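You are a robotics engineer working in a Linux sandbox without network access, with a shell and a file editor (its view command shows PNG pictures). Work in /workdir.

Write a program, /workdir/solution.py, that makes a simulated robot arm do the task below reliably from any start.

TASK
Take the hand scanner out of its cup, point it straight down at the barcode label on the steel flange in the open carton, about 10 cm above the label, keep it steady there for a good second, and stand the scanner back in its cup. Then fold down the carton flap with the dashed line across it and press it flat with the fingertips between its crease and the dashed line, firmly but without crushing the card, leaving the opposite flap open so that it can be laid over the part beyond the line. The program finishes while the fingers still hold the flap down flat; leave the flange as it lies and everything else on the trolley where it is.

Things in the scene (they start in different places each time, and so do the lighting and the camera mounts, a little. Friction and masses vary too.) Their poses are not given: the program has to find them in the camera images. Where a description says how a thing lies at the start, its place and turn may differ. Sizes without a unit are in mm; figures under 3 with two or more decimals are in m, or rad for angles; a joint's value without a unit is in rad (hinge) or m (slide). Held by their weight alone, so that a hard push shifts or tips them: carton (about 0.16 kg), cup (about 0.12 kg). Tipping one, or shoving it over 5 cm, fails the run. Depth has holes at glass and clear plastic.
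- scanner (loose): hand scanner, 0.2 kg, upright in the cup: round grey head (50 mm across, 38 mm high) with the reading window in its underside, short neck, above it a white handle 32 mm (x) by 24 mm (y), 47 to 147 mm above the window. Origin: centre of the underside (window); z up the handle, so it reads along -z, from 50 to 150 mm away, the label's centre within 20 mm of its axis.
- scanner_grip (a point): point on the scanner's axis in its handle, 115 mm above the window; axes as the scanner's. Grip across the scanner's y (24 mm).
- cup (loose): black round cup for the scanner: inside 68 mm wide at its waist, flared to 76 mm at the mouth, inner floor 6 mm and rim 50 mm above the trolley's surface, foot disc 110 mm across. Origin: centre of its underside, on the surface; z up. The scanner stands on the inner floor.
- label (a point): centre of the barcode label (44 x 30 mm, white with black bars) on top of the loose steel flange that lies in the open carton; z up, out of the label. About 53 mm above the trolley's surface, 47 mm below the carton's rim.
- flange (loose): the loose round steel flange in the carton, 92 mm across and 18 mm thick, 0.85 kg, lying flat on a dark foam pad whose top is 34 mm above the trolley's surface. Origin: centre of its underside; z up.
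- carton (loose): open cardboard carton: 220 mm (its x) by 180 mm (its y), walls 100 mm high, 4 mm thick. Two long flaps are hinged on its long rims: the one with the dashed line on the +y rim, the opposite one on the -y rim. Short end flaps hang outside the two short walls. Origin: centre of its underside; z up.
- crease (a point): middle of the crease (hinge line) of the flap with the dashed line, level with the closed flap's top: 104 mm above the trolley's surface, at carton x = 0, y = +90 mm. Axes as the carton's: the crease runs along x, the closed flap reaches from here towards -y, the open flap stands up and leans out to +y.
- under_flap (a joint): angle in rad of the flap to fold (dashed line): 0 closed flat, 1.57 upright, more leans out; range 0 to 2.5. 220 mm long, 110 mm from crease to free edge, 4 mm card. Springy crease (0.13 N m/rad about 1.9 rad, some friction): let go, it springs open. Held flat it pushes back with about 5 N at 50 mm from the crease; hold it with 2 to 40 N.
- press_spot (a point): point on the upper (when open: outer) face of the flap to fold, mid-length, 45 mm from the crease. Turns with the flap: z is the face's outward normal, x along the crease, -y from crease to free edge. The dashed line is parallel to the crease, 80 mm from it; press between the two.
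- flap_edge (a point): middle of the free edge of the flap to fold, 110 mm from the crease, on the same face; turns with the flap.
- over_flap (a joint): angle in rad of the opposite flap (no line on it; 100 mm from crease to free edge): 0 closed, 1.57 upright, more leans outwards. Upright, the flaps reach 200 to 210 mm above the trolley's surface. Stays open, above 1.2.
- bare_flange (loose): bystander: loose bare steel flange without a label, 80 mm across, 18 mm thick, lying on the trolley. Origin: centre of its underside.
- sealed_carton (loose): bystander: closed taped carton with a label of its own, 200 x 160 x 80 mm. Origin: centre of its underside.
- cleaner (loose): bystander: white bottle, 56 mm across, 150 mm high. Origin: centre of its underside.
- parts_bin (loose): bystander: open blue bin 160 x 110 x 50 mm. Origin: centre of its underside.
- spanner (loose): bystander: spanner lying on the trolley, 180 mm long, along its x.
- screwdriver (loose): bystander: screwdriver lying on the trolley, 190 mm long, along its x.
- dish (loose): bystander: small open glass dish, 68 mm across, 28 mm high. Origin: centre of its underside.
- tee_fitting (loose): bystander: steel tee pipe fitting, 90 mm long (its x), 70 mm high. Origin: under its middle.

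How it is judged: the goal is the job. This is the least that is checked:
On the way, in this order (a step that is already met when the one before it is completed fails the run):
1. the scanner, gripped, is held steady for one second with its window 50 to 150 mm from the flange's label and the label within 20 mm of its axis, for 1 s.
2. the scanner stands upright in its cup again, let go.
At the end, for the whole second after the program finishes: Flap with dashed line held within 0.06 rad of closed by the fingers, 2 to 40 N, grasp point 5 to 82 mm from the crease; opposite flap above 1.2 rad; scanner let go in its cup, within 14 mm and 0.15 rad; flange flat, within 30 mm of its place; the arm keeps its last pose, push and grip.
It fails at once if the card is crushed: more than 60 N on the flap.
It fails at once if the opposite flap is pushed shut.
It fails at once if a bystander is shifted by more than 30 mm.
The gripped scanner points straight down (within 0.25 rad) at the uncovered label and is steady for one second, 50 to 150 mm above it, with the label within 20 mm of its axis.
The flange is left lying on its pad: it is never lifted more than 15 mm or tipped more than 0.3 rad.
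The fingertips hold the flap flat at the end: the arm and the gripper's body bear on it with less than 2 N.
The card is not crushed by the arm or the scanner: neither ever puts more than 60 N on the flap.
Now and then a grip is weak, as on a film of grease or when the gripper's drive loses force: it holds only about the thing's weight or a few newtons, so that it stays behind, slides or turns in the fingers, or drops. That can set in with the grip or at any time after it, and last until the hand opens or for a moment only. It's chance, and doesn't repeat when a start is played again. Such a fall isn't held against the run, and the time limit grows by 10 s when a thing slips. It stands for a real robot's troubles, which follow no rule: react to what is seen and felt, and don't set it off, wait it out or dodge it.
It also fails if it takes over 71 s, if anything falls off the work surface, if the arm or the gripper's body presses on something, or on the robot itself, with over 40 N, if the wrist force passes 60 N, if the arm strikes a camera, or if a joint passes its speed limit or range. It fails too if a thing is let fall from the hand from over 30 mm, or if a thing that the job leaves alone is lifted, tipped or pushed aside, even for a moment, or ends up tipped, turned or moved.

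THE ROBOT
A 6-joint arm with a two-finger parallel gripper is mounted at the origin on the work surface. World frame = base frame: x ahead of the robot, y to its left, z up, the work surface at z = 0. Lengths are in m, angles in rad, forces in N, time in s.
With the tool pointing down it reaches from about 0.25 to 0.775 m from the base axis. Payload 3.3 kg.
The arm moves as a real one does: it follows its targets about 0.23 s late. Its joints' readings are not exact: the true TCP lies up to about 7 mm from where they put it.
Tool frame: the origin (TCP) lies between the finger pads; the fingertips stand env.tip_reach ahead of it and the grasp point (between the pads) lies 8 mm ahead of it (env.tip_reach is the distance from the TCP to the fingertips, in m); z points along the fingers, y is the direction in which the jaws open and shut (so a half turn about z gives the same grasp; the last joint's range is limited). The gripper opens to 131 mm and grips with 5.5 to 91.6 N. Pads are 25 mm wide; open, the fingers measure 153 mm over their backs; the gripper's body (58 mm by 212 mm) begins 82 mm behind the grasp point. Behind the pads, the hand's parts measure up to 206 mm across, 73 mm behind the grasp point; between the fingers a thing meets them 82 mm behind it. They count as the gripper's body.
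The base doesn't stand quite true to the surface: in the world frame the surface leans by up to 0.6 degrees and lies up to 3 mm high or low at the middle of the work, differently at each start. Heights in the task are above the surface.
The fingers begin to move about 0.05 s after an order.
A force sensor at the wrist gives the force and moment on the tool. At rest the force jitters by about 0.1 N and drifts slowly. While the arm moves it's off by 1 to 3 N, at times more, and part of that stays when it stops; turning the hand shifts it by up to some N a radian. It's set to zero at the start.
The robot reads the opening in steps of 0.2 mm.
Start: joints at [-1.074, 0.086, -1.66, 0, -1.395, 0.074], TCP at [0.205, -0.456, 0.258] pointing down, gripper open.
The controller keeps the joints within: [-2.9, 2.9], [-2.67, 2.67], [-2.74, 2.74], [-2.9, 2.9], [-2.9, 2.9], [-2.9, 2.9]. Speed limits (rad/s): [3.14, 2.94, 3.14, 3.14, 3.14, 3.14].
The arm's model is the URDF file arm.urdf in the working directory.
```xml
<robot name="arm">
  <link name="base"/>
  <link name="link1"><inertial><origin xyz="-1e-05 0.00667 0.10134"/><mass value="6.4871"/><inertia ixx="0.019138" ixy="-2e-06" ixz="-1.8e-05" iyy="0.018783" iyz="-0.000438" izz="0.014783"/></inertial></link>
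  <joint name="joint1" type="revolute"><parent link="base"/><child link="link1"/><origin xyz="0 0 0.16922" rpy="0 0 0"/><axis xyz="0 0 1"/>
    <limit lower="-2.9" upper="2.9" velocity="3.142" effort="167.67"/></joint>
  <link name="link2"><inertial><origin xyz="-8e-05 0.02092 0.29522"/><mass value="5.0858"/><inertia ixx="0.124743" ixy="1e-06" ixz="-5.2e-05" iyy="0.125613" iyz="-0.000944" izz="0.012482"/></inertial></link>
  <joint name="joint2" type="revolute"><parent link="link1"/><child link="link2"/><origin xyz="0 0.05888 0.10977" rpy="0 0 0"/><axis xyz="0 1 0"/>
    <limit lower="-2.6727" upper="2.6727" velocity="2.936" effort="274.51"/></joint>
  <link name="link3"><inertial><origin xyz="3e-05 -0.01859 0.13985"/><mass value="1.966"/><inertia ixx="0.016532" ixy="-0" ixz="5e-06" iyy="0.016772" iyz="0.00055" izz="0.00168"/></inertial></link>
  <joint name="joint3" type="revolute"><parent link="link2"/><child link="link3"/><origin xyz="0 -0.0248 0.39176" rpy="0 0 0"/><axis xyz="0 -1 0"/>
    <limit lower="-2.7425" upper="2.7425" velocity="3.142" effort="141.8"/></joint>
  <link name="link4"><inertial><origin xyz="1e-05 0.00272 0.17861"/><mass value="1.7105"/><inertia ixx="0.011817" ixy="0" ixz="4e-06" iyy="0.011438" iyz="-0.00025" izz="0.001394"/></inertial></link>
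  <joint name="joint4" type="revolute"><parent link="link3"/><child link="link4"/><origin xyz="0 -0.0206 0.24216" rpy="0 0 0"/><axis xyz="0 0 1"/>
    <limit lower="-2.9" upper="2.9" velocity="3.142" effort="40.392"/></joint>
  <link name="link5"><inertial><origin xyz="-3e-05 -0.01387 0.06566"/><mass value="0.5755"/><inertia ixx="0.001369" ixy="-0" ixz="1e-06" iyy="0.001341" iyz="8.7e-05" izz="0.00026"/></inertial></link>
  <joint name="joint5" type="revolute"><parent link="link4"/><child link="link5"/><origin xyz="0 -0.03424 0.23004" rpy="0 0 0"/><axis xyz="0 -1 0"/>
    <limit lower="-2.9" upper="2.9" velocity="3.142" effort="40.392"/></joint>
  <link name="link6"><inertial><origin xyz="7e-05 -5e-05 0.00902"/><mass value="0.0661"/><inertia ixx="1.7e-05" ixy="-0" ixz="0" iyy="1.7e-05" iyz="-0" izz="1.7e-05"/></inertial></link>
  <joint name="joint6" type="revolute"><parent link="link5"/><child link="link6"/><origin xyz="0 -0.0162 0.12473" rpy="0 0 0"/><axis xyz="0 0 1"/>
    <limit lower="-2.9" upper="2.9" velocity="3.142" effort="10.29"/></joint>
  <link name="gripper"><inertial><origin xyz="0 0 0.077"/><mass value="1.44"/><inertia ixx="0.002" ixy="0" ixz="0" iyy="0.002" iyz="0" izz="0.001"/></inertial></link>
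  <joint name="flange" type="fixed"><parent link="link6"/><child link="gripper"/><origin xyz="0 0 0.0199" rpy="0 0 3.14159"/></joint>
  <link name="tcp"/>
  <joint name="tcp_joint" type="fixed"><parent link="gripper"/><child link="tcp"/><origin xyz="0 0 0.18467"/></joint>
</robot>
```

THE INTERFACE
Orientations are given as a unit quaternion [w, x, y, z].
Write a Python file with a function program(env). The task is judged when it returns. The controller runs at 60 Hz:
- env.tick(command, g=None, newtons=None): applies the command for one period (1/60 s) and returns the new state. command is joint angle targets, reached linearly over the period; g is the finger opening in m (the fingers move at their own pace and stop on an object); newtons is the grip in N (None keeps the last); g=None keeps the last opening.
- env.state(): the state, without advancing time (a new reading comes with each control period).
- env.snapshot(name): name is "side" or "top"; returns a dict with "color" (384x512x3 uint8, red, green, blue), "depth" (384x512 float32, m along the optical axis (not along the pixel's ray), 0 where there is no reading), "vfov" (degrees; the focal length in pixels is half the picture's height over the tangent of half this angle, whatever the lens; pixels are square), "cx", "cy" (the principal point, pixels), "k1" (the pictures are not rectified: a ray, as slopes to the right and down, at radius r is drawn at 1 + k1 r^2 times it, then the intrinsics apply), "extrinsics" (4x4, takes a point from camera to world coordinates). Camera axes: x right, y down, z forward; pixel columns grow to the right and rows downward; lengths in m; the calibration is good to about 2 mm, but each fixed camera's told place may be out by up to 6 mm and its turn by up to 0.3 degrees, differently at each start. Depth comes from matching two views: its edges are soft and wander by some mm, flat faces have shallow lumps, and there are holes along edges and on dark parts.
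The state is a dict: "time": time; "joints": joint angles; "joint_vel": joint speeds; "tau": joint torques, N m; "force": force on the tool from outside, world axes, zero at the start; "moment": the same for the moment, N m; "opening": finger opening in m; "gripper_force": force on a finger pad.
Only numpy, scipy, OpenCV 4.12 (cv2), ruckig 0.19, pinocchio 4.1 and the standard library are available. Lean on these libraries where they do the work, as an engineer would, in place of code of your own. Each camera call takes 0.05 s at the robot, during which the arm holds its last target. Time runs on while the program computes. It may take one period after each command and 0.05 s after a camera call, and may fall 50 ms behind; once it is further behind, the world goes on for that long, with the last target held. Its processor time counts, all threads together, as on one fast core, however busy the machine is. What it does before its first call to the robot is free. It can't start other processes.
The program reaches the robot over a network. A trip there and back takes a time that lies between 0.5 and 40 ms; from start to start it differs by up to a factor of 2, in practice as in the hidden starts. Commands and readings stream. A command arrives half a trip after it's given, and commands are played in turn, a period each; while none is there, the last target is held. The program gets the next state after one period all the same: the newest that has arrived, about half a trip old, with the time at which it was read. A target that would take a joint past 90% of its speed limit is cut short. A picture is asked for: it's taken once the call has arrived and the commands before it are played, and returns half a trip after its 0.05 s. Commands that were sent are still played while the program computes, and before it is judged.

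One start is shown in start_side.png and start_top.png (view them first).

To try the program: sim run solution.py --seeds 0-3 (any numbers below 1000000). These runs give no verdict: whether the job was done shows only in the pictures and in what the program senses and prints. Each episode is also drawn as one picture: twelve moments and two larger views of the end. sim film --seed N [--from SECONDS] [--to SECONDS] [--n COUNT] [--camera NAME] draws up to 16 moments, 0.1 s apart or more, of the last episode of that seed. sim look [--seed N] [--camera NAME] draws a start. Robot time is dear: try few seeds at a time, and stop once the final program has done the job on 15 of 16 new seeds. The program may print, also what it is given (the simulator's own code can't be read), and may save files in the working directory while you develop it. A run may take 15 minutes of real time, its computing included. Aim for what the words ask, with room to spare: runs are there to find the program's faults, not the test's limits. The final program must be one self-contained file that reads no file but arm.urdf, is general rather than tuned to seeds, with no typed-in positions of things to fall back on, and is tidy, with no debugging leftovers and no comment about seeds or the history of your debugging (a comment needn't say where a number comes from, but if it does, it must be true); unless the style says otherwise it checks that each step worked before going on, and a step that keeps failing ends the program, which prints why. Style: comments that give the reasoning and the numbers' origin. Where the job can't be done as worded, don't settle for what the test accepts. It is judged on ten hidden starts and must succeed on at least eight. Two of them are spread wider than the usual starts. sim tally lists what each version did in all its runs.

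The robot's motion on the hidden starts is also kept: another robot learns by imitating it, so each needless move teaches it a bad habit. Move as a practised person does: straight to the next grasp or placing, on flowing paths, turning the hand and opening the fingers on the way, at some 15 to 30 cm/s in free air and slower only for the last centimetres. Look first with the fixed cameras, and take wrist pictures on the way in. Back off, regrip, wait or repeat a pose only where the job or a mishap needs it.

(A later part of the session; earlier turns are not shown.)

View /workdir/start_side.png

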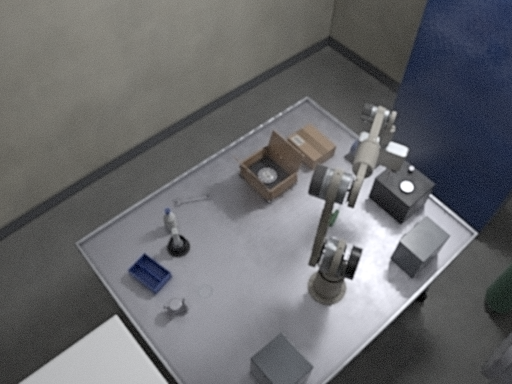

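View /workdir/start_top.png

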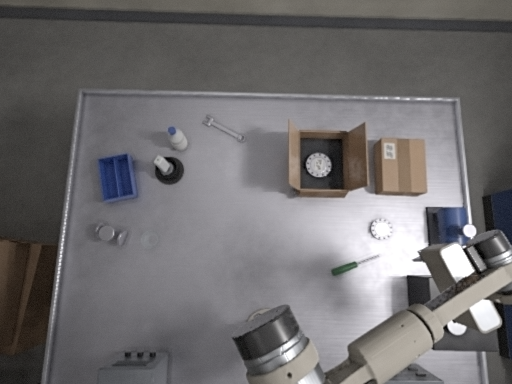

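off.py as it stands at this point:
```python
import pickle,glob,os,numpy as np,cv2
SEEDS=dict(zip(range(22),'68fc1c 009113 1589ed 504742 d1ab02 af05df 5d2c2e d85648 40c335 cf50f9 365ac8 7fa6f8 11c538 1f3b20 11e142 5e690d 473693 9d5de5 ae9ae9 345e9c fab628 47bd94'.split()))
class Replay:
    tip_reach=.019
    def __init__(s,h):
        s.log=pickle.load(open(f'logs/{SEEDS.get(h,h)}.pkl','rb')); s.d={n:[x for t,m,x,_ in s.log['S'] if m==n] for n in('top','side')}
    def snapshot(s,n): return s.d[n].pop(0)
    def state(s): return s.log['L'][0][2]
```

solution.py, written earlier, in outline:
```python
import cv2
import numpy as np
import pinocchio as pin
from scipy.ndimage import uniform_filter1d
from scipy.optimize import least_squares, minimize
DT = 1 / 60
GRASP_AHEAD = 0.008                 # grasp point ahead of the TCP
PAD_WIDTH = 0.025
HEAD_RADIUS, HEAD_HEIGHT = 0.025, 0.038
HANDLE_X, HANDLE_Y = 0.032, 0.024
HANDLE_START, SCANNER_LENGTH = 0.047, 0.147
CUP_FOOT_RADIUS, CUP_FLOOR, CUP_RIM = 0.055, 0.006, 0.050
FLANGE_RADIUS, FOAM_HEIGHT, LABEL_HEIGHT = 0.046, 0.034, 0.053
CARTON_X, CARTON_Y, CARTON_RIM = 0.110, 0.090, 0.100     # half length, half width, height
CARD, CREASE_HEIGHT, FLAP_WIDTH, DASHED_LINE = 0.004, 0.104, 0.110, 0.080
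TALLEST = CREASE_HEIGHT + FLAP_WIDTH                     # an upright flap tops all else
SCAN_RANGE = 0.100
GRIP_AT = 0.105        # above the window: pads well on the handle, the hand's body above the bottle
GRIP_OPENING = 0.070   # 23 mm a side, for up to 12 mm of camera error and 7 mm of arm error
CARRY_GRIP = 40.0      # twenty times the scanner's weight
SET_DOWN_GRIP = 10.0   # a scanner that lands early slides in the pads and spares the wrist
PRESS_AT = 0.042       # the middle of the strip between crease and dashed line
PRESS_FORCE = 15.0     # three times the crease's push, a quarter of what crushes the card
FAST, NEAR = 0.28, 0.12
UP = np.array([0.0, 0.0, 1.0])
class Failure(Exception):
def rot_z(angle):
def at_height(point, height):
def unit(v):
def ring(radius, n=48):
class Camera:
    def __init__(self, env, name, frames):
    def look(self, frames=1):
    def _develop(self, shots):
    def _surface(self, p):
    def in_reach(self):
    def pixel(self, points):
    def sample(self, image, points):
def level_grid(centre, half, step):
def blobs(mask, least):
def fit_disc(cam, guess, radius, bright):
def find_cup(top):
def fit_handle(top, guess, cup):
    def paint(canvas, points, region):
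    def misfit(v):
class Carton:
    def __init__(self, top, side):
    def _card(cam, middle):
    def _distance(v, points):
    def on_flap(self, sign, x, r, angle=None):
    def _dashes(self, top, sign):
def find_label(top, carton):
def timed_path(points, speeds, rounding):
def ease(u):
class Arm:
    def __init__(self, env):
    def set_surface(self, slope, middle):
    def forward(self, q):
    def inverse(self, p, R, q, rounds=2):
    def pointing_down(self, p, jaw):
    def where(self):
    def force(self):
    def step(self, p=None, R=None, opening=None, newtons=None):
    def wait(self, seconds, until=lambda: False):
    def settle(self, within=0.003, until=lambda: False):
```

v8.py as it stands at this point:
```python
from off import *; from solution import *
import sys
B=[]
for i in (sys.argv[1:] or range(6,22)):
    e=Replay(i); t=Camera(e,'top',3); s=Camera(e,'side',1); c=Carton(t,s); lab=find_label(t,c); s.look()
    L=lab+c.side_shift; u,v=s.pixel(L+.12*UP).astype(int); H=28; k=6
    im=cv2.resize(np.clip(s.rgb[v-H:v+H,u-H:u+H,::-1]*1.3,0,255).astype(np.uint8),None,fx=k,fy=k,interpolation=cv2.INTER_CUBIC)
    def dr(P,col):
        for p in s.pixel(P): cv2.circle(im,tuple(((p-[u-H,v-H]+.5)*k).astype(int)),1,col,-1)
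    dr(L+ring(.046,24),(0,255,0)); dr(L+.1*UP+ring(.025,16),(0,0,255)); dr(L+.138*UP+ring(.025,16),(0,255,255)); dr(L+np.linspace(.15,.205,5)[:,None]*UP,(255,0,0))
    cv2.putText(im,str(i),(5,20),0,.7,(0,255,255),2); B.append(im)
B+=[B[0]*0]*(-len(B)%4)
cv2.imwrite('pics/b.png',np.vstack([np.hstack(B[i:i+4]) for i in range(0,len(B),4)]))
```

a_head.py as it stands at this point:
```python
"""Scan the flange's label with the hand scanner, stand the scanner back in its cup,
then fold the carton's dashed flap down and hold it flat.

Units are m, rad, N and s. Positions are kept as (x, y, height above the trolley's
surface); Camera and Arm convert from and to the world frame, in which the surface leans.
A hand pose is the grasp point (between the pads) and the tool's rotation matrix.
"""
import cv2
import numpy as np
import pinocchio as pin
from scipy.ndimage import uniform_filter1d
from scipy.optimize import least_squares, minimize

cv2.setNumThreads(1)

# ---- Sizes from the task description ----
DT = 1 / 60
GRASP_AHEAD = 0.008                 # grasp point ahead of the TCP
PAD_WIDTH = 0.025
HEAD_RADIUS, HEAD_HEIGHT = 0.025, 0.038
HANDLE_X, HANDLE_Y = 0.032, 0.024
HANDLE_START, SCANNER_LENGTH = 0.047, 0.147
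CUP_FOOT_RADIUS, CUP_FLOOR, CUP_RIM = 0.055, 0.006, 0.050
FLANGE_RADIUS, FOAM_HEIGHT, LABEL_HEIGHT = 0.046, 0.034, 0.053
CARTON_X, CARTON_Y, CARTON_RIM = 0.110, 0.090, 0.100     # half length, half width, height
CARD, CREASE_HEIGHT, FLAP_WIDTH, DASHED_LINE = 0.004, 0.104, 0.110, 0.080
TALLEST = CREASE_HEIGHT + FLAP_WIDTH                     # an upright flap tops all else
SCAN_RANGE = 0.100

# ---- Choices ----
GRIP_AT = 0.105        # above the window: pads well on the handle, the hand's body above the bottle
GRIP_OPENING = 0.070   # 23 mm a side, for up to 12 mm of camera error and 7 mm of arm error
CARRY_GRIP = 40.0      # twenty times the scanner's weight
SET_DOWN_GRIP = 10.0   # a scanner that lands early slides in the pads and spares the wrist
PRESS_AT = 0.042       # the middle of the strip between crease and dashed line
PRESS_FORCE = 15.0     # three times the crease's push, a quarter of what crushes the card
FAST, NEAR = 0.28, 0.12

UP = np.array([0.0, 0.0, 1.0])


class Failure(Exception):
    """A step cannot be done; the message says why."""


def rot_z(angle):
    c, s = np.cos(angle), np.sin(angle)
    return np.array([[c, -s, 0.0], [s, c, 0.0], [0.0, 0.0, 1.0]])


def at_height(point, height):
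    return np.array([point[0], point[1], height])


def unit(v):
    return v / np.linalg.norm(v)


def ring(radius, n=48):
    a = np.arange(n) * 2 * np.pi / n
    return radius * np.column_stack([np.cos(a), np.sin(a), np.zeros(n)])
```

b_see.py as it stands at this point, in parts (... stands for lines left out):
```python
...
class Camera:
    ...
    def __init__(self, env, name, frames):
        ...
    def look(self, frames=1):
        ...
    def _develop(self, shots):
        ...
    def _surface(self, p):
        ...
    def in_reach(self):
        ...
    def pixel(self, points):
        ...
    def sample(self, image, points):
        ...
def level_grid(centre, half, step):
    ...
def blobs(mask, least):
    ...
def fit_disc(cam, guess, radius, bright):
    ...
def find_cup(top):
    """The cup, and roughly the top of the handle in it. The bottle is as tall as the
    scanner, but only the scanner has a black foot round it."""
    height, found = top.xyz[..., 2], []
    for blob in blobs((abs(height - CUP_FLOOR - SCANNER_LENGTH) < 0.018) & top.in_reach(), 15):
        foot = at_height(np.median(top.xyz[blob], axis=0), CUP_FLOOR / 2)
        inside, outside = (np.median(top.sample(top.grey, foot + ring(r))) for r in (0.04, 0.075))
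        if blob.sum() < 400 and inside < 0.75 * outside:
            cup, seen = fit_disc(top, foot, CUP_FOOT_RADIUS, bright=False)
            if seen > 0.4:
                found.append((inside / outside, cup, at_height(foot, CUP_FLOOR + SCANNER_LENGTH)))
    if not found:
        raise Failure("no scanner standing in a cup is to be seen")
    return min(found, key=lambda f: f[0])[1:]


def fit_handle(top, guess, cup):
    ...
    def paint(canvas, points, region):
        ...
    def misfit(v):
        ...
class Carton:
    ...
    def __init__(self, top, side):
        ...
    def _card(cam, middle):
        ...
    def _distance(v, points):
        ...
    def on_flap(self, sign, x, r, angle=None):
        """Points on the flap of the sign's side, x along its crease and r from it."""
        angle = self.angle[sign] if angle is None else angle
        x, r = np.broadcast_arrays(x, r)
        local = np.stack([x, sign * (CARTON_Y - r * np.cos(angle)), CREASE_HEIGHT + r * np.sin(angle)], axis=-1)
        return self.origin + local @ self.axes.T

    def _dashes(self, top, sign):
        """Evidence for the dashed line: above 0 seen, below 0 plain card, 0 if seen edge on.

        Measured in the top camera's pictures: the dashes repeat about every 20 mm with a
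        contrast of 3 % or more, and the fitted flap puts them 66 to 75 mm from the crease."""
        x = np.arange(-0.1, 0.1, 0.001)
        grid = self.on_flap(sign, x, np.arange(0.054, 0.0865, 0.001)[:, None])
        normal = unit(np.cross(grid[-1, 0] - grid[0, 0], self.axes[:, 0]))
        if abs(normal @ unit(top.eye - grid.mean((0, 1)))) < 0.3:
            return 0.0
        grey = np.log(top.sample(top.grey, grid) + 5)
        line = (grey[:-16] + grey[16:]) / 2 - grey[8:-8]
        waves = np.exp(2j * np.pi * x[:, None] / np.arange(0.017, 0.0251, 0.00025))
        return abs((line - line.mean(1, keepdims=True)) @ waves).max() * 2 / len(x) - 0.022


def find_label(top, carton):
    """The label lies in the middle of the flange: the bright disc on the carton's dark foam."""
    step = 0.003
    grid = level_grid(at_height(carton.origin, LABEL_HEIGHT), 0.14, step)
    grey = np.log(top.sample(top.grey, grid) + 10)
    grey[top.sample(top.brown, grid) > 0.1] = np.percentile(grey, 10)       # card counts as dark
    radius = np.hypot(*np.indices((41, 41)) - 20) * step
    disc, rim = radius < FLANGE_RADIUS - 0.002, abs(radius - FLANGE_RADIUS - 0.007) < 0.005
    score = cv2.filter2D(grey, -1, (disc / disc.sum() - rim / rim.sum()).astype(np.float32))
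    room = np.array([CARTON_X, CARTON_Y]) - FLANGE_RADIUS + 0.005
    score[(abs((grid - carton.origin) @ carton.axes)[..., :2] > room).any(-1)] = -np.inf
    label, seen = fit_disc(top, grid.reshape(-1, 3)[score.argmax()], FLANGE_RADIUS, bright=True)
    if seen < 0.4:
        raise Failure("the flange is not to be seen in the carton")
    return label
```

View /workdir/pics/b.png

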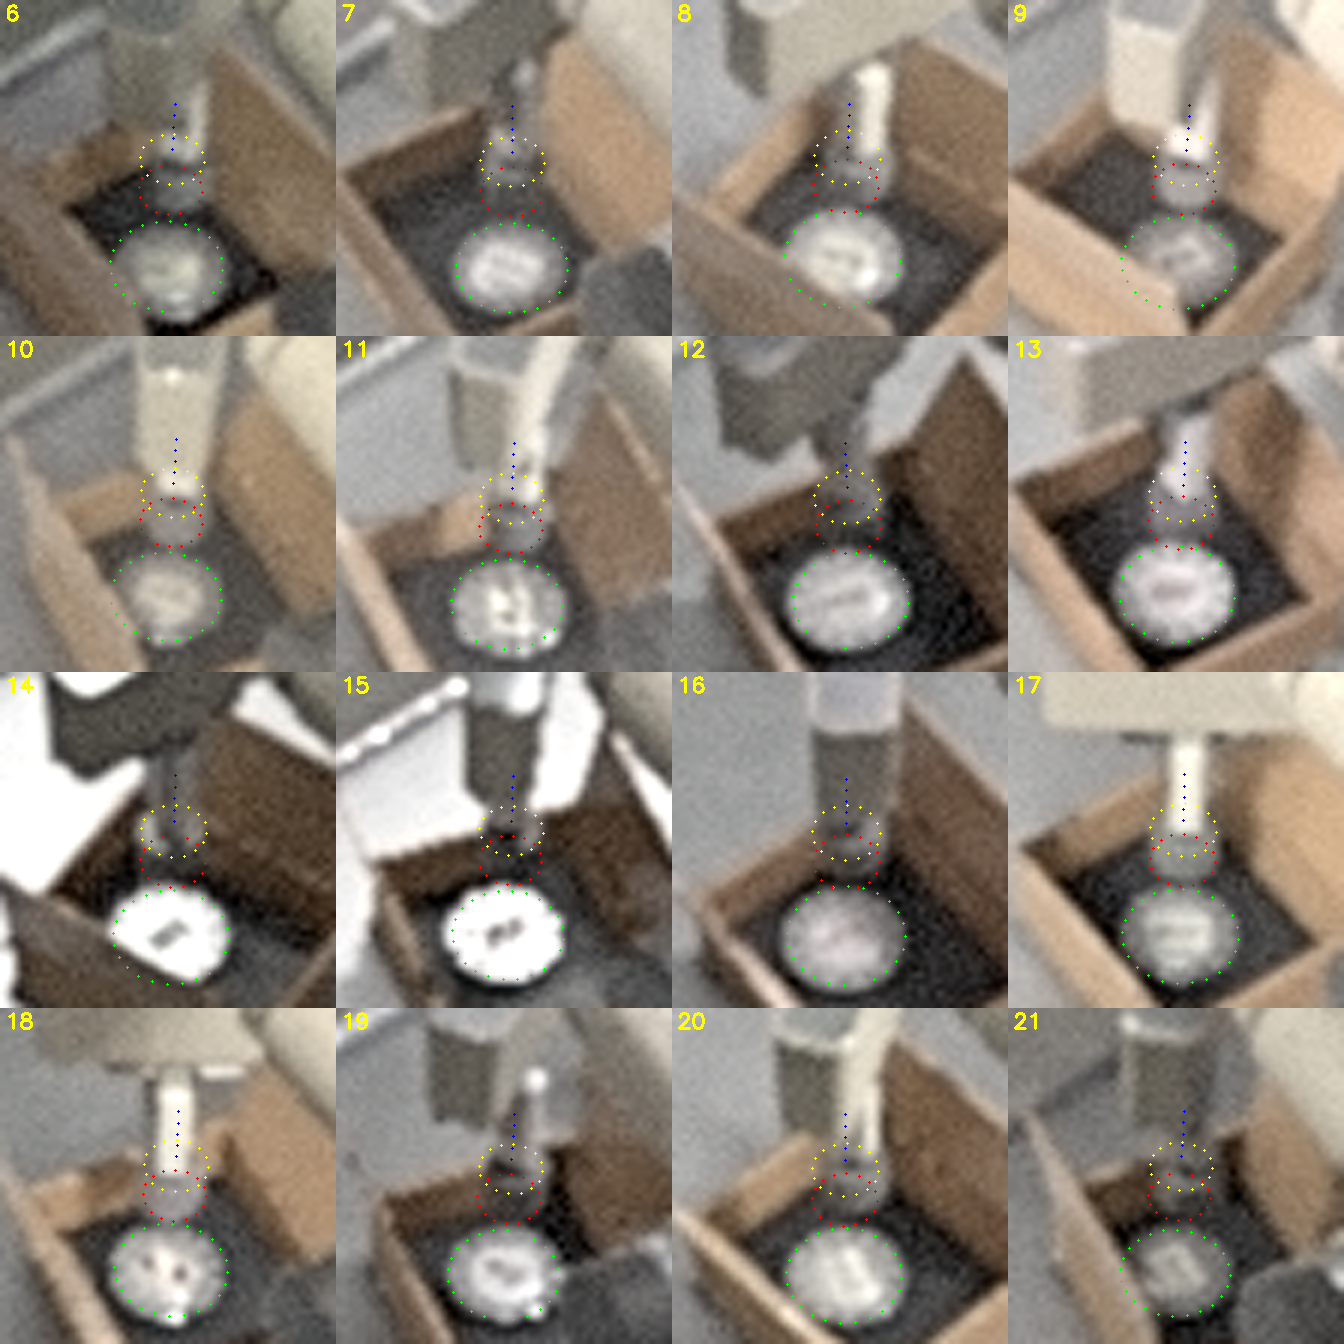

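```bash
cd /workdir; cat > v9.py <<'E'
from off import *; from solution import *
import sys
B=[]
np.set_printoptions(linewidth=220,suppress=True)
for i in (sys.argv[1:] or range(6,22)):
    e=Replay(i); t=Camera(e,'top',3); s=Camera(e,'side',1); c=Carton(t,s); lab=find_label(t,c); s.look()
    L=lab+c.side_shift; u,v=s.pixel(L+.12*UP).astype(int); H=28; k=6
    z=s.xyz[v-H:v+H,u-H:u+H,2]; im=cv2.applyColorMap(np.clip(np.nan_to_num(z)/.3*255,0,255).astype(np.uint8),cv2.COLORMAP_TURBO); im[np.isnan(z)]=0
    im=cv2.resize(im,None,fx=k,fy=k,interpolation=cv2.INTER_NEAREST)
    def dr(P,col):
        for p in s.pixel(P): cv2.circle(im,tuple(((p-[u-H,v-H]+.5)*k).astype(int)),1,col,-1)
    dr(L+.1*UP+ring(.025,16),(0,0,255)); dr(L+.138*UP+ring(.025,16),(255,255,255))
    cv2.putText(im,str(i),(5,20),0,.7,(0,255,255),2); B.append(im)
B+=[B[0]*0]*(-len(B)%4)
cv2.imwrite('pics/b.png',np.vstack([np.hstack(B[i:i+4]) for i in range(0,len(B),4)]))
E
python3 v9.py
```

View /workdir/pics/b.png

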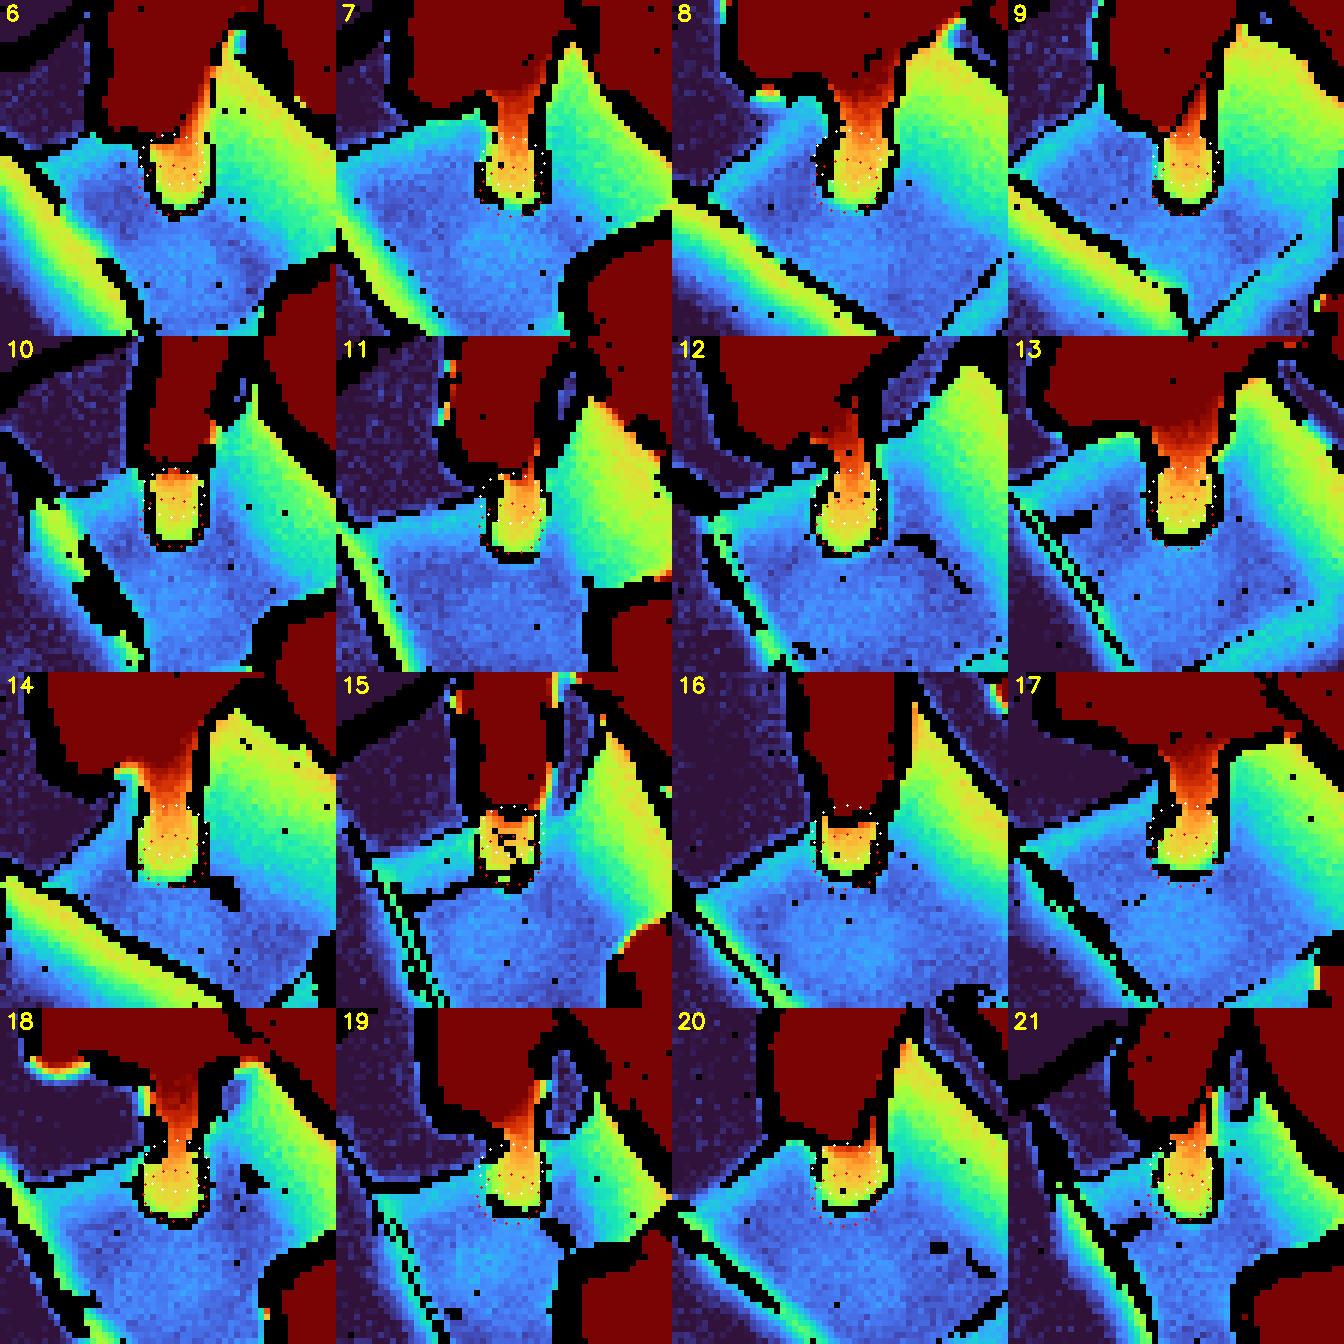

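```bash
cd /workdir; cat > wrap.py <<'E'

_program=program
class _Log:
    def __init__(s,env): s.e=env; s.tip_reach=env.tip_reach; s.L=[]; s.S=[]; s.N=[]; s.t=0; s.g=None; s.t0=None; s.n=None; s.done=False
    def state(s): return s.e.state()
    def tick(s,q,g=None,newtons=None):
        s.g=s.g if g is None else g
        if _FAULT and s.t0 is not None and not s.done:
            at,dur=_FAULT[int(s.name,16)%len(_FAULT)] if isinstance(_FAULT,list) else _FAULT[s.name]
            u=s.t-s.t0-at
            if 0<u<dur: g=.03
            elif u>=dur: g=s.g; s.done=True
        st=s.e.tick(q,g,newtons); s.t=st['time']; s.L.append((np.array(q),s.g,st))
        if s.t0 is None and st['gripper_force']>30: s.t0=s.t
        return st
    def snapshot(s,n):
        x=s.e.snapshot(n); s.S.append((s.t,n,x,s.e.state()))
        import hashlib; s.name=hashlib.md5(s.S[0][2]['extrinsics'].tobytes()).hexdigest()[:6]
        return x
    def note(s,tag,d=None): s.N.append((s.t,tag,d))
def program(env):
    import pickle,os,builtins
    e=_Log(env)
    globals()['print']=lambda *a,**k:(builtins.print('[%.1f]'%e.t,*a),e.note(' '.join(map(str,a))))
    try: _program(e)
    finally:
        name='logs/%s%s.pkl'%(e.name,'f' if _FAULT else '')
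        pickle.dump(dict(L=e.L,S=e.S,N=e.N),open(name,'wb')); builtins.print(name)
E
cat > mk.sh <<'E'
cat a_head.py b_see.py c_move.py d_job.py > solution.py; (cat solution.py; echo "_FAULT=None"; cat wrap.py) > dev.py;  (cat solution.py; cat fault.py wrap.py) > devf.py
E
echo "_FAULT={'5d2c2e':(.7,.3),'d85648':(1.1,.3),'40c335':(2.0,.3),'cf50f9':(2.1,.3),'365ac8':(4.5,.3),'7fa6f8':(4.3,.3),'11c538':(2.9,.3),'1f3b20':(1.6,.3)}" > fault.py
sh mk.sh; sim run devf.py --seeds 6-13 | grep -v -e drawn -e printed: -e cup | cut -c1-200
```

```text
seed 6: ran (12.62 s, 0.33 s of it while the program computed)
  peaks (forces smoothed over 0.04 s; joint_speed as a share of its limit): {'wrist_N': 4.89, 'joint_speed': 0.28}
    [5.4] grip 0.0238 40.0
    [6.4] LOST [0.42  0.352 0.251] [(6.03, 0.0), (6.05, 0.0), (6.07, 0.0), (6.08, 0.0), (6.1, 0.0), (6.12, 0.0), (6.13, 0.0), (6.15, 0.0), (6.17, 0.0), (6.18, 0.0), (6.2, 0.0), (6.22, 0.0), (6.23, 0.0
    logs/5d2c2ef.pkl
seed 7: ran (13.19 s, 0.38 s of it while the program computed)
  peaks (forces smoothed over 0.04 s; joint_speed as a share of its limit): {'wrist_N': 5.23, 'joint_speed': 0.25}
    [5.6] grip 0.0238 40.0
    [7.0] LOST [0.551 0.342 0.333] [(6.65, 0.0), (6.67, 0.0), (6.68, 0.0), (6.7, 0.0), (6.72, 0.0), (6.73, 0.0), (6.75, 0.0), (6.77, 0.0), (6.78, 0.0), (6.8, 0.0), (6.82, 0.0), (6.83, 0.0), (6.85, 0.0
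    logs/d85648f.pkl
seed 8: ran (13.22 s, 0.29 s of it while the program computed)
  peaks (forces smoothed over 0.04 s; joint_speed as a share of its limit): {'wrist_N': 5.4, 'joint_speed': 0.26}
    [5.6] grip 0.0238 40.0
    [8.0] LOST [0.504 0.124 0.362] [(7.57, 0.0), (7.58, 0.0), (7.6, 0.0), (7.62, 0.0), (7.63, 0.0), (7.65, 0.0), (7.67, 0.0), (7.68, 0.0), (7.7, 0.0), (7.72, 0.0), (7.73, 0.0), (7.75, 0.0), (7.77, 0.0
    logs/40c335f.pkl
seed 9: ran (12.45 s, 0.32 s of it while the program computed)
  peaks (forces smoothed over 0.04 s; joint_speed as a share of its limit): {'wrist_N': 4.95, 'joint_speed': 0.24}
    [5.0] grip 0.0238 39.8
    [7.4] LOST [ 0.578 -0.082  0.346] [(7.03, 0.0), (7.04, 0.0), (7.06, 0.0), (7.08, 0.0), (7.09, 0.0), (7.11, 0.0), (7.12, 0.6), (7.14, 0.0), (7.16, 0.0), (7.17, 0.0), (7.19, 0.0), (7.21, 0.0), (7.22
    logs/cf50f9f.pkl
seed 10: ran (15.25 s, 0.18 s of it while the program computed)
  peaks (forces smoothed over 0.04 s; joint_speed as a share of its limit): {'wrist_N': 4.51, 'joint_speed': 0.29}
    [5.2] grip 0.0238 40.0
    [10.1] LOST [ 0.626 -0.169  0.258] [(9.71, 0.0), (9.72, 0.0), (9.74, 0.0), (9.76, 0.0), (9.78, 0.0), (9.79, 0.0), (9.81, 0.0), (9.82, 0.0), (9.84, 0.0), (9.86, 0.0), (9.88, 0.0), (9.89, 0.0), (9.9
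    logs/365ac8f.pkl
seed 11: ran (14.92 s, 0.17 s of it while the program computed)
  peaks (forces smoothed over 0.04 s; joint_speed as a share of its limit): {'wrist_N': 4.14, 'joint_speed': 0.24}
    [5.2] grip 0.0240 39.1
    [9.9] LOST [ 0.584 -0.171  0.258] [(9.47, 0.0), (9.48, 0.0), (9.5, 0.0), (9.52, 0.0), (9.53, 0.0), (9.55, 0.0), (9.57, 0.0), (9.58, 0.0), (9.6, 0.0), (9.62, 0.0), (9.63, 0.0), (9.65, 0.0), (9.67, 
    logs/7fa6f8f.pkl
seed 12: ran (14.53 s, 0.28 s of it while the program computed)
  peaks (forces smoothed over 0.04 s; joint_speed as a share of its limit): {'wrist_N': 3.8, 'joint_speed': 0.24}
    [5.7] grip 0.0257 38.1
    [9.0] LOST [0.569 0.042 0.261] [(8.54, 0.0), (8.56, 0.0), (8.57, 0.0), (8.59, 0.0), (8.61, 0.0), (8.62, 0.0), (8.64, 0.0), (8.66, 0.0), (8.96, 0.0)] 9
    logs/11c538f.pkl
seed 13: ran (13.42 s, 0.37 s of it while the program computed)
  peaks (forces smoothed over 0.04 s; joint_speed as a share of its limit): {'wrist_N': 4.33, 'joint_speed': 0.25}
    [5.8] grip 0.0240 39.6
    [7.7] LOST [0.527 0.251 0.361] [(7.34, 0.0), (7.36, 0.0), (7.38, 0.0), (7.39, 0.0), (7.41, 0.0), (7.42, 0.0), (7.44, 0.0), (7.46, 0.0), (7.47, 0.0), (7.49, 0.0), (7.51, 0.0), (7.53, 0.0), (7.54, 0
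    logs/1f3b20f.pkl
8 run
```

```bash
cd /workdir; cat > v10.py <<'E'
from off import *; from solution import *
import sys
B=[]
for i in range(6,14):
    e=Replay(SEEDS[i]+'f'); t=Camera(e,'top',3); h0=t.xyz[...,2].copy(); t.look(); t.look(3)
    z=t.xyz[...,2]; im=cv2.applyColorMap(np.clip(np.nan_to_num(z)/.12*255,0,255).astype(np.uint8),cv2.COLORMAP_TURBO); im[np.isnan(z)]=0
    a=np.hstack([np.clip(t.rgb[90:250,120:380,::-1]*1.2,0,255).astype(np.uint8),im[90:250,120:380]])
    B.append(cv2.resize(a,None,fx=1.8,fy=1.8,interpolation=cv2.INTER_CUBIC))
cv2.imwrite('pics/b.png',np.vstack([np.hstack(B[i:i+2]) for i in range(0,len(B),2)]))
E
python3 v10.py
```

View /workdir/pics/b.png

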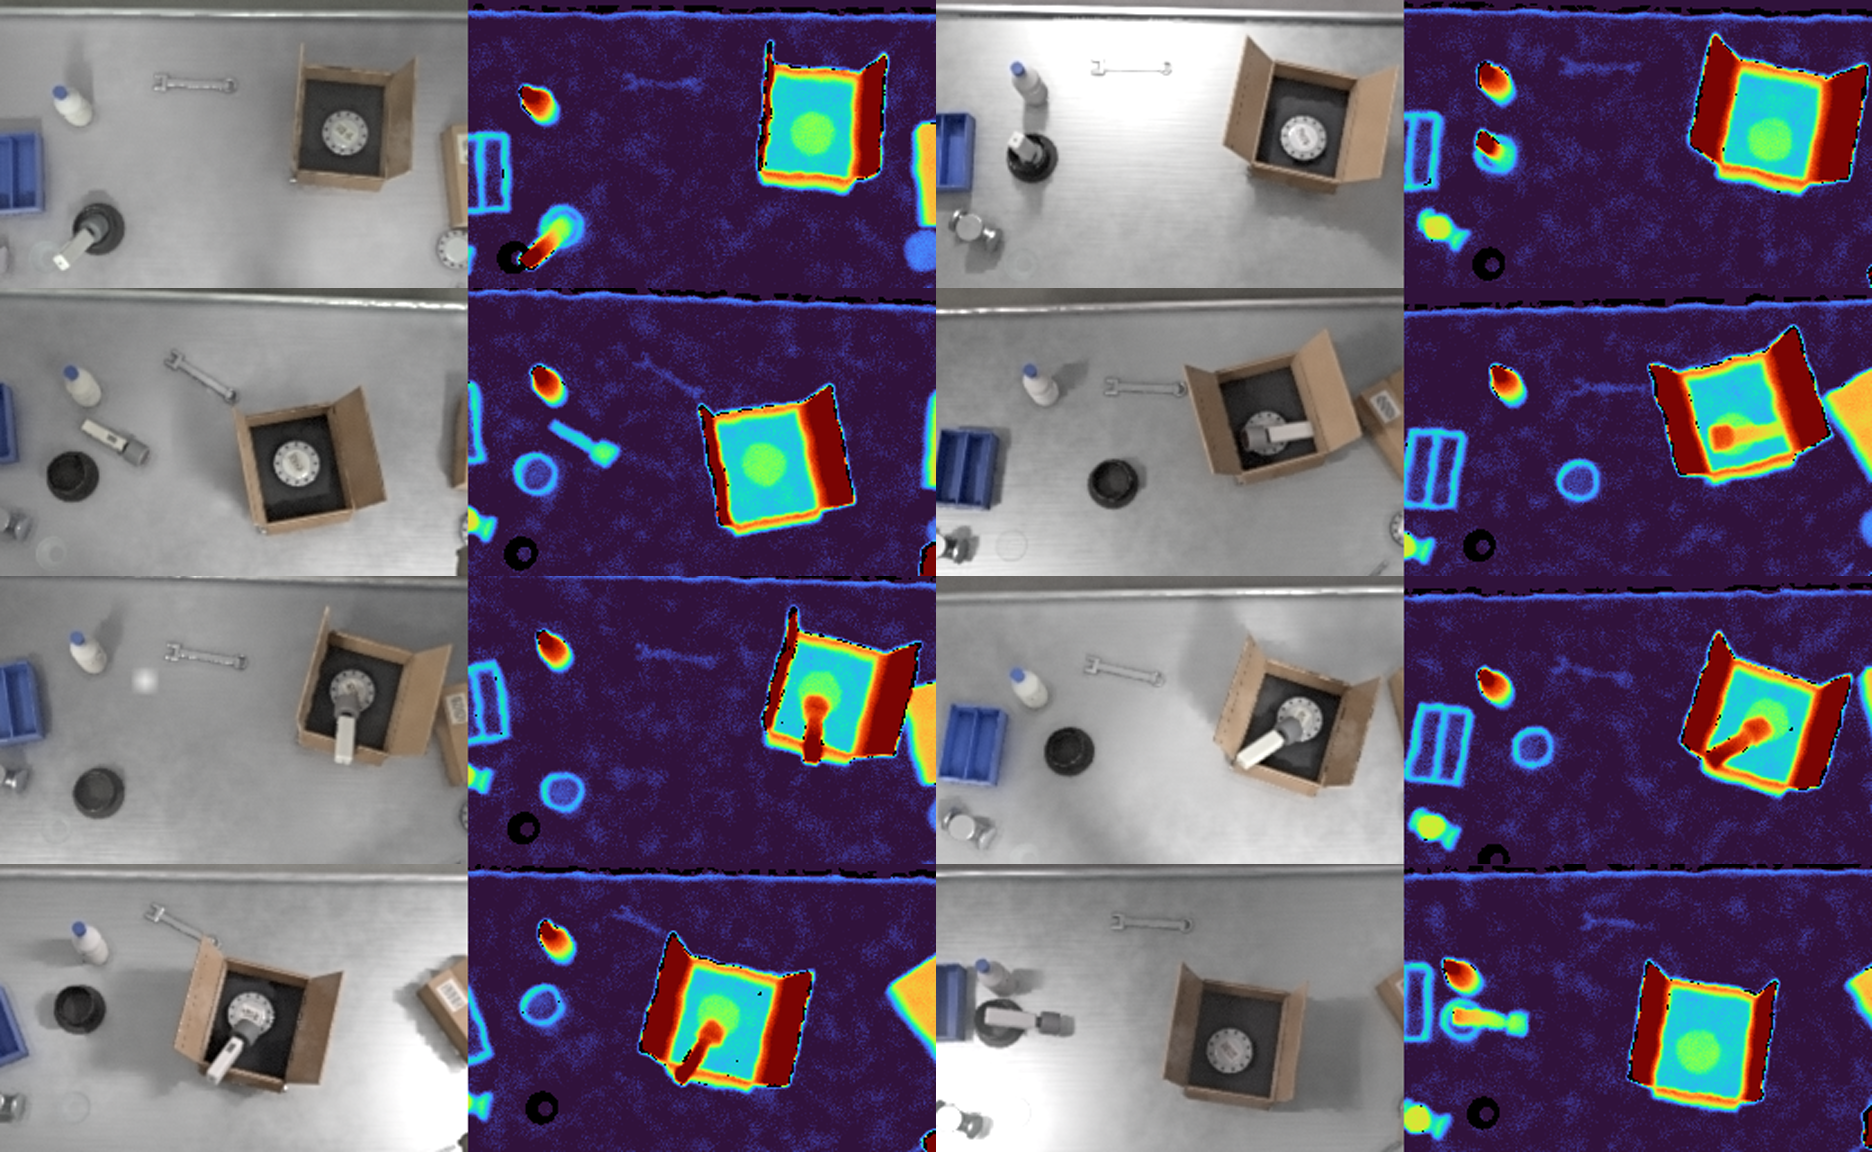

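```bash
cd /workdir; python3 - <<'E'
s=open('a_head.py').read()
a=s.index('# ---- Choices'); b=s.index('UP = np')
s=s[:a]+'''# ---- Choices ----
GRIP_AT = 0.105         # above the window: pads well on the handle, the hand's body above the bottle
GRIP_OPENING = 0.070    # 23 mm a side, for up to 12 mm of camera error and 7 mm of arm error
GRIP_FORCE = 40.0       # twenty times the scanner's weight; doubled if the grip feels weak
CARRY_HEIGHT = TALLEST + 0.040 + GRIP_AT    # of the grasp point: the window clears a flap by 40 mm
SCAN_TIME = 1.4         # "a good second"
PRESS_AT = 0.042        # the fingers' middle from the crease: some 25 mm to spare either side
PRESS_FORCE = 15.0      # three times the crease's push, a quarter of what crushes the card
FAST = 0.28             # m/s in free air
TRIES = 4

'''+s[b:]
s=s.replace('''    """A step cannot be done; the message says why."""
''','''    """A step cannot be done; the message says why."""


class Mishap(Exception):
    """A step went wrong in a way that a fresh look and another try may put right."""
''')
s=s.replace("PAD_WIDTH = 0.025\n","""PAD_WIDTH, FINGER_THICKNESS = 0.025, 0.011
BODY_X, BODY_Y, BODY_BEHIND = 0.029, 0.106, 0.073        # half sizes; start behind the grasp point
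""")
s=s.replace("SCAN_RANGE = 0.100\n","""SCAN_RANGE = 0.100

# ---- Sizes from arm.urdf ----
SHOULDER = np.array([0.0, 0.0, 0.279])
UPPER_ARM, FOREARM = 0.392, 0.472
MOUNT_BEHIND, WRIST_BEHIND = 0.193, 0.337                # the hand's mount and joint 5, behind the grasp point
""")
s=s.replace("from scipy.optimize import least_squares, minimize\n","from scipy.optimize import least_squares, minimize\n").replace("import cv2\n","import itertools\n\nimport cv2\n",1)
open('a_head.py','w').write(s)

s=open('b_see.py').read()
a=s.index('    def _dashes'); 
s=s[:a]+'''    def _dashes(self, top, sign):
        """Evidence for the dashed line: above 0 seen, below 0 plain card, 0 if seen edge on.

        Dashes are thinner than a pixel and show as a row of dark specks, so the rows near
        the line's place are compared with those nearer the crease. In the top camera's
        pictures their excess, over the cosine of the viewing angle, is above 0.033 on the
        dashed flap and below 0.014 on the plain one."""
        r = np.arange(0.030, DASHED_LINE + 0.016, 0.001)
        grid = self.on_flap(sign, np.arange(-0.1, 0.1, 0.001), r[:, None])
        normal = unit(np.cross(grid[-1, 0] - grid[0, 0], self.axes[:, 0]))
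        facing = abs(normal @ unit(top.eye - grid.mean((0, 1))))
        if facing < 0.3:
            return 0.0
        grey = np.log(top.sample(top.grey, grid) + 5)
        specks = cv2.morphologyEx(grey, cv2.MORPH_BLACKHAT, np.ones((1, 17), np.uint8)).mean(1)
        # The free edge is jagged too, so only rows with 16 mm of card beyond them count.
        brown = top.sample(top.brown, grid).mean(1)
        card = np.cumprod(brown > 0.6 * np.median(brown[:30])) > 0
        rows = specks[:-16][card[16:] & (r[:-16] > 0.058)]
        return rows.max() - np.median(specks[:22]) - 0.024 * facing if len(rows) else 0.0

    def outline(self):
        """Points on the flaps and along the short rims, which a camera may see only edge on."""
        x, r = np.linspace(-CARTON_X, CARTON_X, 23), np.linspace(0, FLAP_WIDTH, 10)[:, None]
        rims = [[sign * CARTON_X, y, CARTON_RIM] for sign in (1, -1) for y in np.linspace(-CARTON_Y, CARTON_Y, 19)]
        return np.vstack([self.on_flap(sign, x, r).reshape(-1, 3) for sign in (1, -1)]
                         + [self.origin + rims @ self.axes.T])


def disc_response(image, radius, step):
    """How much brighter than the ring round it a disc at each cell of a level grid is."""
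    cells = int(radius / step) + 5
    r = np.hypot(*np.indices((2 * cells + 1,) * 2) - cells) * step
    disc, rim = r < radius - 0.002, abs(r - radius - 0.007) < 0.005
    return cv2.filter2D(image, -1, (disc / disc.sum() - rim / rim.sum()).astype(np.float32))


def find_label(top, carton):
    """The label lies in the middle of the flange: the bright disc on the carton's dark foam."""
    grid = level_grid(at_height(carton.origin, LABEL_HEIGHT), 0.14, 0.003)
    grey = np.log(top.sample(top.grey, grid) + 10)
    grey[top.sample(top.brown, grid) > 0.1] = np.percentile(grey, 10)       # card counts as dark
    score = disc_response(grey, FLANGE_RADIUS, 0.003)
    room = np.array([CARTON_X, CARTON_Y]) - FLANGE_RADIUS + 0.005
    score[(abs((grid - carton.origin) @ carton.axes)[..., :2] > room).any(-1)] = -np.inf
    label, seen = fit_disc(top, grid.reshape(-1, 3)[score.argmax()], FLANGE_RADIUS, bright=True)
    if seen < 0.4:
        raise Failure("the flange is not to be seen in the carton")
    return label


def refind_cup(top, cup):
    """The cup, empty or not, near where it stood."""
    grid = level_grid(cup, 0.12, 0.003)
    score = disc_response(np.log(top.sample(top.grey, grid) + 10), CUP_FOOT_RADIUS, 0.003)
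    score[np.linalg.norm(grid - cup, axis=-1) > 0.055] = np.inf
    cup, seen = fit_disc(top, grid.reshape(-1, 3)[score.argmin()], CUP_FOOT_RADIUS, bright=False)
    if seen < 0.3:
        raise Failure("the cup is no longer to be seen")
    return cup


def aim_error(side, window):
    """From where the held scanner's window should be to where the side camera sees it, across
    the line of sight and in height; None if the head is hidden."""
    xyz = side.xyz
    near = np.linalg.norm(xyz[..., :2] - window[:2], axis=-1) < 0.05
    heads = blobs(near & (xyz[..., 2] > LABEL_HEIGHT + 0.035) & (xyz[..., 2] < window[2] + 0.05)
                  & (side.brown < 0.1), 25)
    if not heads:
        return None
    # This camera's depth is good to a centimetre only, so it serves to pick the pixels, whose
    # rays are then cut with the upright plane through the window that faces the camera.
    ahead = unit(at_height(window - side.eye, 0.0))
    across = np.cross(UP, ahead)
    points, rays = xyz[heads[0]], side.rays[heads[0]]
    points = points + rays * ((window - points) @ ahead / (rays @ ahead))[:, None] - window
    low = np.percentile(points[:, 2], 2)
    sideways = points[points[:, 2] < low + 0.06] @ across
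    if np.ptp(sideways) < 0.03:
        return None
    # Lowest in the picture is the window's near rim, less the holes along depth edges.
    rim = (HEAD_RADIUS - 0.008) * rays[0, 2] / (rays[0] @ ahead)
    return sideways.mean() * across + (low - rim) * UP


def scanner_distance(window, axis, points):
    """Signed distance from points to the scanner, its handle taken as round."""
    along = (points - window) @ axis
    radial = np.linalg.norm(points - window - along[:, None] * axis, axis=1)
    distances = []
    for radius, start, end in ((HEAD_RADIUS, 0.0, HEAD_HEIGHT), ((HANDLE_X + HANDLE_Y) / 4, 0.0, SCANNER_LENGTH)):
        d = np.array([radial - radius, abs(along - (start + end) / 2) - (end - start) / 2])
        distances.append(np.linalg.norm(np.maximum(d, 0), axis=0) + np.minimum(d.max(0), 0))
    return np.minimum(*distances)


def find_fallen_scanner(top, depth_before, cup):
    """Window and axis of the scanner, however it lies: it is what is new in the picture, or
    sticks out of the cup, and is neither card nor black."""
    height = top.xyz[..., 2]
    in_cup = (np.linalg.norm(top.xyz[..., :2] - cup[:2], axis=-1) < 0.05) & (height > CUP_RIM)
    new = ((depth_before - top.depth > 0.012) | (np.isnan(depth_before) & (height > 0.012)) | in_cup)
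    new &= (top.brown < 0.08) & (top.grey > 0.3 * top.steel_grey) & (height < TALLEST) & top.in_reach()
    solid = cv2.morphologyEx(new.astype(np.uint8), cv2.MORPH_CLOSE, np.ones((3, 3), np.uint8))
    parts = blobs(cv2.morphologyEx(solid, cv2.MORPH_OPEN, np.ones((3, 3), np.uint8)), 60)
    if not parts:
        raise Failure("the scanner is nowhere to be seen")
    points = top.xyz[parts[0] & new]
    # Soft depth edges hang like a skirt from the outline; the fit leaves them out.
    inner = top.xyz[(cv2.erode(parts[0].astype(np.uint8), np.ones((3, 3), np.uint8)) > 0) & new]
    middle = inner.mean(0)
    main = np.linalg.svd(inner - middle, full_matrices=False)[2][0]

    def residuals(v):
        axis = unit(v[3:])
        along = (points - v[:3]) @ axis
        ends = (along.min() + along.max() - SCANNER_LENGTH) / 2         # seen from end to end
        return np.concatenate([scanner_distance(v[:3], axis, inner), [ends] * 10, [np.linalg.norm(v[3:]) - 1]])

    starts = [[*middle - 0.012 * UP - axis * SCANNER_LENGTH / 2, *axis] for axis in (main, -main)]
    starts.append([*points[points[:, 2].argmax()] - SCANNER_LENGTH * UP, *UP])
    fit = min((least_squares(residuals, v, loss="soft_l1", f_scale=0.003, x_scale=[0.01] * 3 + [0.1] * 3, max_nfev=30)
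               for v in starts), key=lambda f: f.cost)
    if np.median(abs(fit.fun)) > 0.005:
        raise Failure("what is new on the trolley does not fit the scanner")
    return fit.x[:3], unit(fit.x[3:])


'''
s=s.replace('''    """The cup, and roughly the top of the handle in it. The bottle is as tall as the
    scanner, but only the scanner has a black foot round it."""''','''    """The cup and roughly the top of the handle upright in it, or None. The bottle is as
    tall as the scanner, but only the scanner has a black foot round it."""''')
s=s.replace('''            if seen > 0.4:
                found''','''            if seen > 0.4 and np.linalg.norm(cup - foot) < 0.018:
                found''')
s=s.replace('''    if not found:
        raise Failure("no scanner standing in a cup is to be seen")
    return min(found, key=lambda f: f[0])[1:]''','''    return min(found, key=lambda f: f[0])[1:] if found else None''')
open('b_see.py','w').write(s)
E
sh mk.sh; cat > v10.py <<'E'
from off import *; from solution import *
import sys,time
np.set_printoptions(precision=3,suppress=True)
for i in range(22):
    e=Replay(i); t=Camera(e,'top',3); s=Camera(e,'side',1); c=Carton(t,s); lab=find_label(t,c)
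    r=None
    if i>=6: s.look(); r=aim_error(s,lab+c.side_shift+.1*UP)
    print(i,c.axes[1,1]>0,'%.3f %.3f'%(c._dashes(t,1),c._dashes(t,-1)),None if r is None else (r*1e3).round())
B=[]
for i in range(6,14):
    e=Replay(SEEDS[i]+'f'); t=Camera(e,'top',3); cup,_=find_cup(t); d0=t.depth; t.look(); hov=find_cup(t); t.look(3)
    t0=time.time(); c2=refind_cup(t,cup); w,a=find_fallen_scanner(t,d0,c2)
    print(i,hov is not None,find_cup(t) is not None,c2-cup,w,a,round(time.time()-t0,2))
    u,v=t.pixel(w+a*.07).astype(int); H=35;k=5
    im=cv2.resize(np.clip(t.rgb[v-H:v+H,u-H:u+H,::-1]*1.2,0,255).astype(np.uint8),None,fx=k,fy=k,interpolation=cv2.INTER_CUBIC)
    x=unit(np.cross(a,[.3,1,.1])); M=np.array([x,np.cross(a,x),a])
    for P in (ring(.025,24)@M+w,ring(.025,24)@M+w+a*.038,ring(.014,16)@M+w+a*.147,w+np.linspace(0,.147,15)[:,None]*a):
        for p in t.pixel(P): cv2.circle(im,tuple(((p-[u-H,v-H]+.5)*k).astype(int)),1,(0,0,255),-1)
    B.append(im)
cv2.imwrite('pics/b.png',np.vstack([np.hstack(B[i:i+4]) for i in range(0,len(B),4)]))
E
python3 v10.py
```

View /workdir/pics/b.png

```text
0 True 0.019 -0.011 None
1 True 0.000 -0.012 None
2 True 0.017 -0.015 None
3 True 0.000 -0.015 None
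4 True 0.031 -0.017 None
5 True 0.020 -0.011 None
6 True 0.000 -0.004 [-5. -6.  2.]
7 True 0.019 -0.016 [-0. -0.  1.]
8 True 0.000 -0.011 [-5. -5. -4.]
9 True 0.000 -0.015 [-1. -1.  7.]
10 True 0.000 -0.013 [-3. -3.  2.]
11 True 0.019 -0.008 [-5. -5. -5.]
12 True 0.019 -0.014 [ 0.  1. -6.]
13 True 0.005 -0.005 [-0. -0. 12.]
14 True 0.000 -0.015 [ 3.  4. -2.]
15 True 0.009 -0.007 [ 2.  2. 12.]
16 True 0.020 -0.006 [-2. -2.  9.]
17 True 0.007 -0.013 [-3. -3. 13.]
18 True 0.027 -0.013 [ 2.  2. -3.]
19 True 0.004 -0.011 [-5. -5. 16.]
20 True 0.018 -0.007 [-4. -4. 18.]
21 True 0.000 -0.009 [-4. -4. -3.]
6 False False [-0.008  0.003  0.   ] [0.42  0.352 0.023] [-0.579  0.265  0.771] 0.11
7 True True [0.008 0.01  0.   ] [0.563 0.395 0.006] [-0.097 -0.034  0.995] 0.13
8 False False [-0.004 -0.02   0.   ] [0.524 0.252 0.025] [ 0.483  0.874 -0.053] 0.11
9 False False [-0.001 -0.     0.   ] [ 0.569 -0.068  0.081] [ 0.157 -0.97  -0.185] 0.18
10 False False [ 0. -0.  0.] [ 0.603 -0.16   0.071] [-0.916  0.121  0.384] 0.13
11 False False [ 0. -0.  0.] [ 0.562 -0.159  0.072] [-0.581  0.764  0.279] 0.12
12 False False [0. 0. 0.] [0.539 0.048 0.072] [-0.791  0.458  0.406] 0.09
13 False False [0.002 0.027 0.   ] [0.563 0.474 0.066] [-0.093 -0.981 -0.171] 0.16
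```

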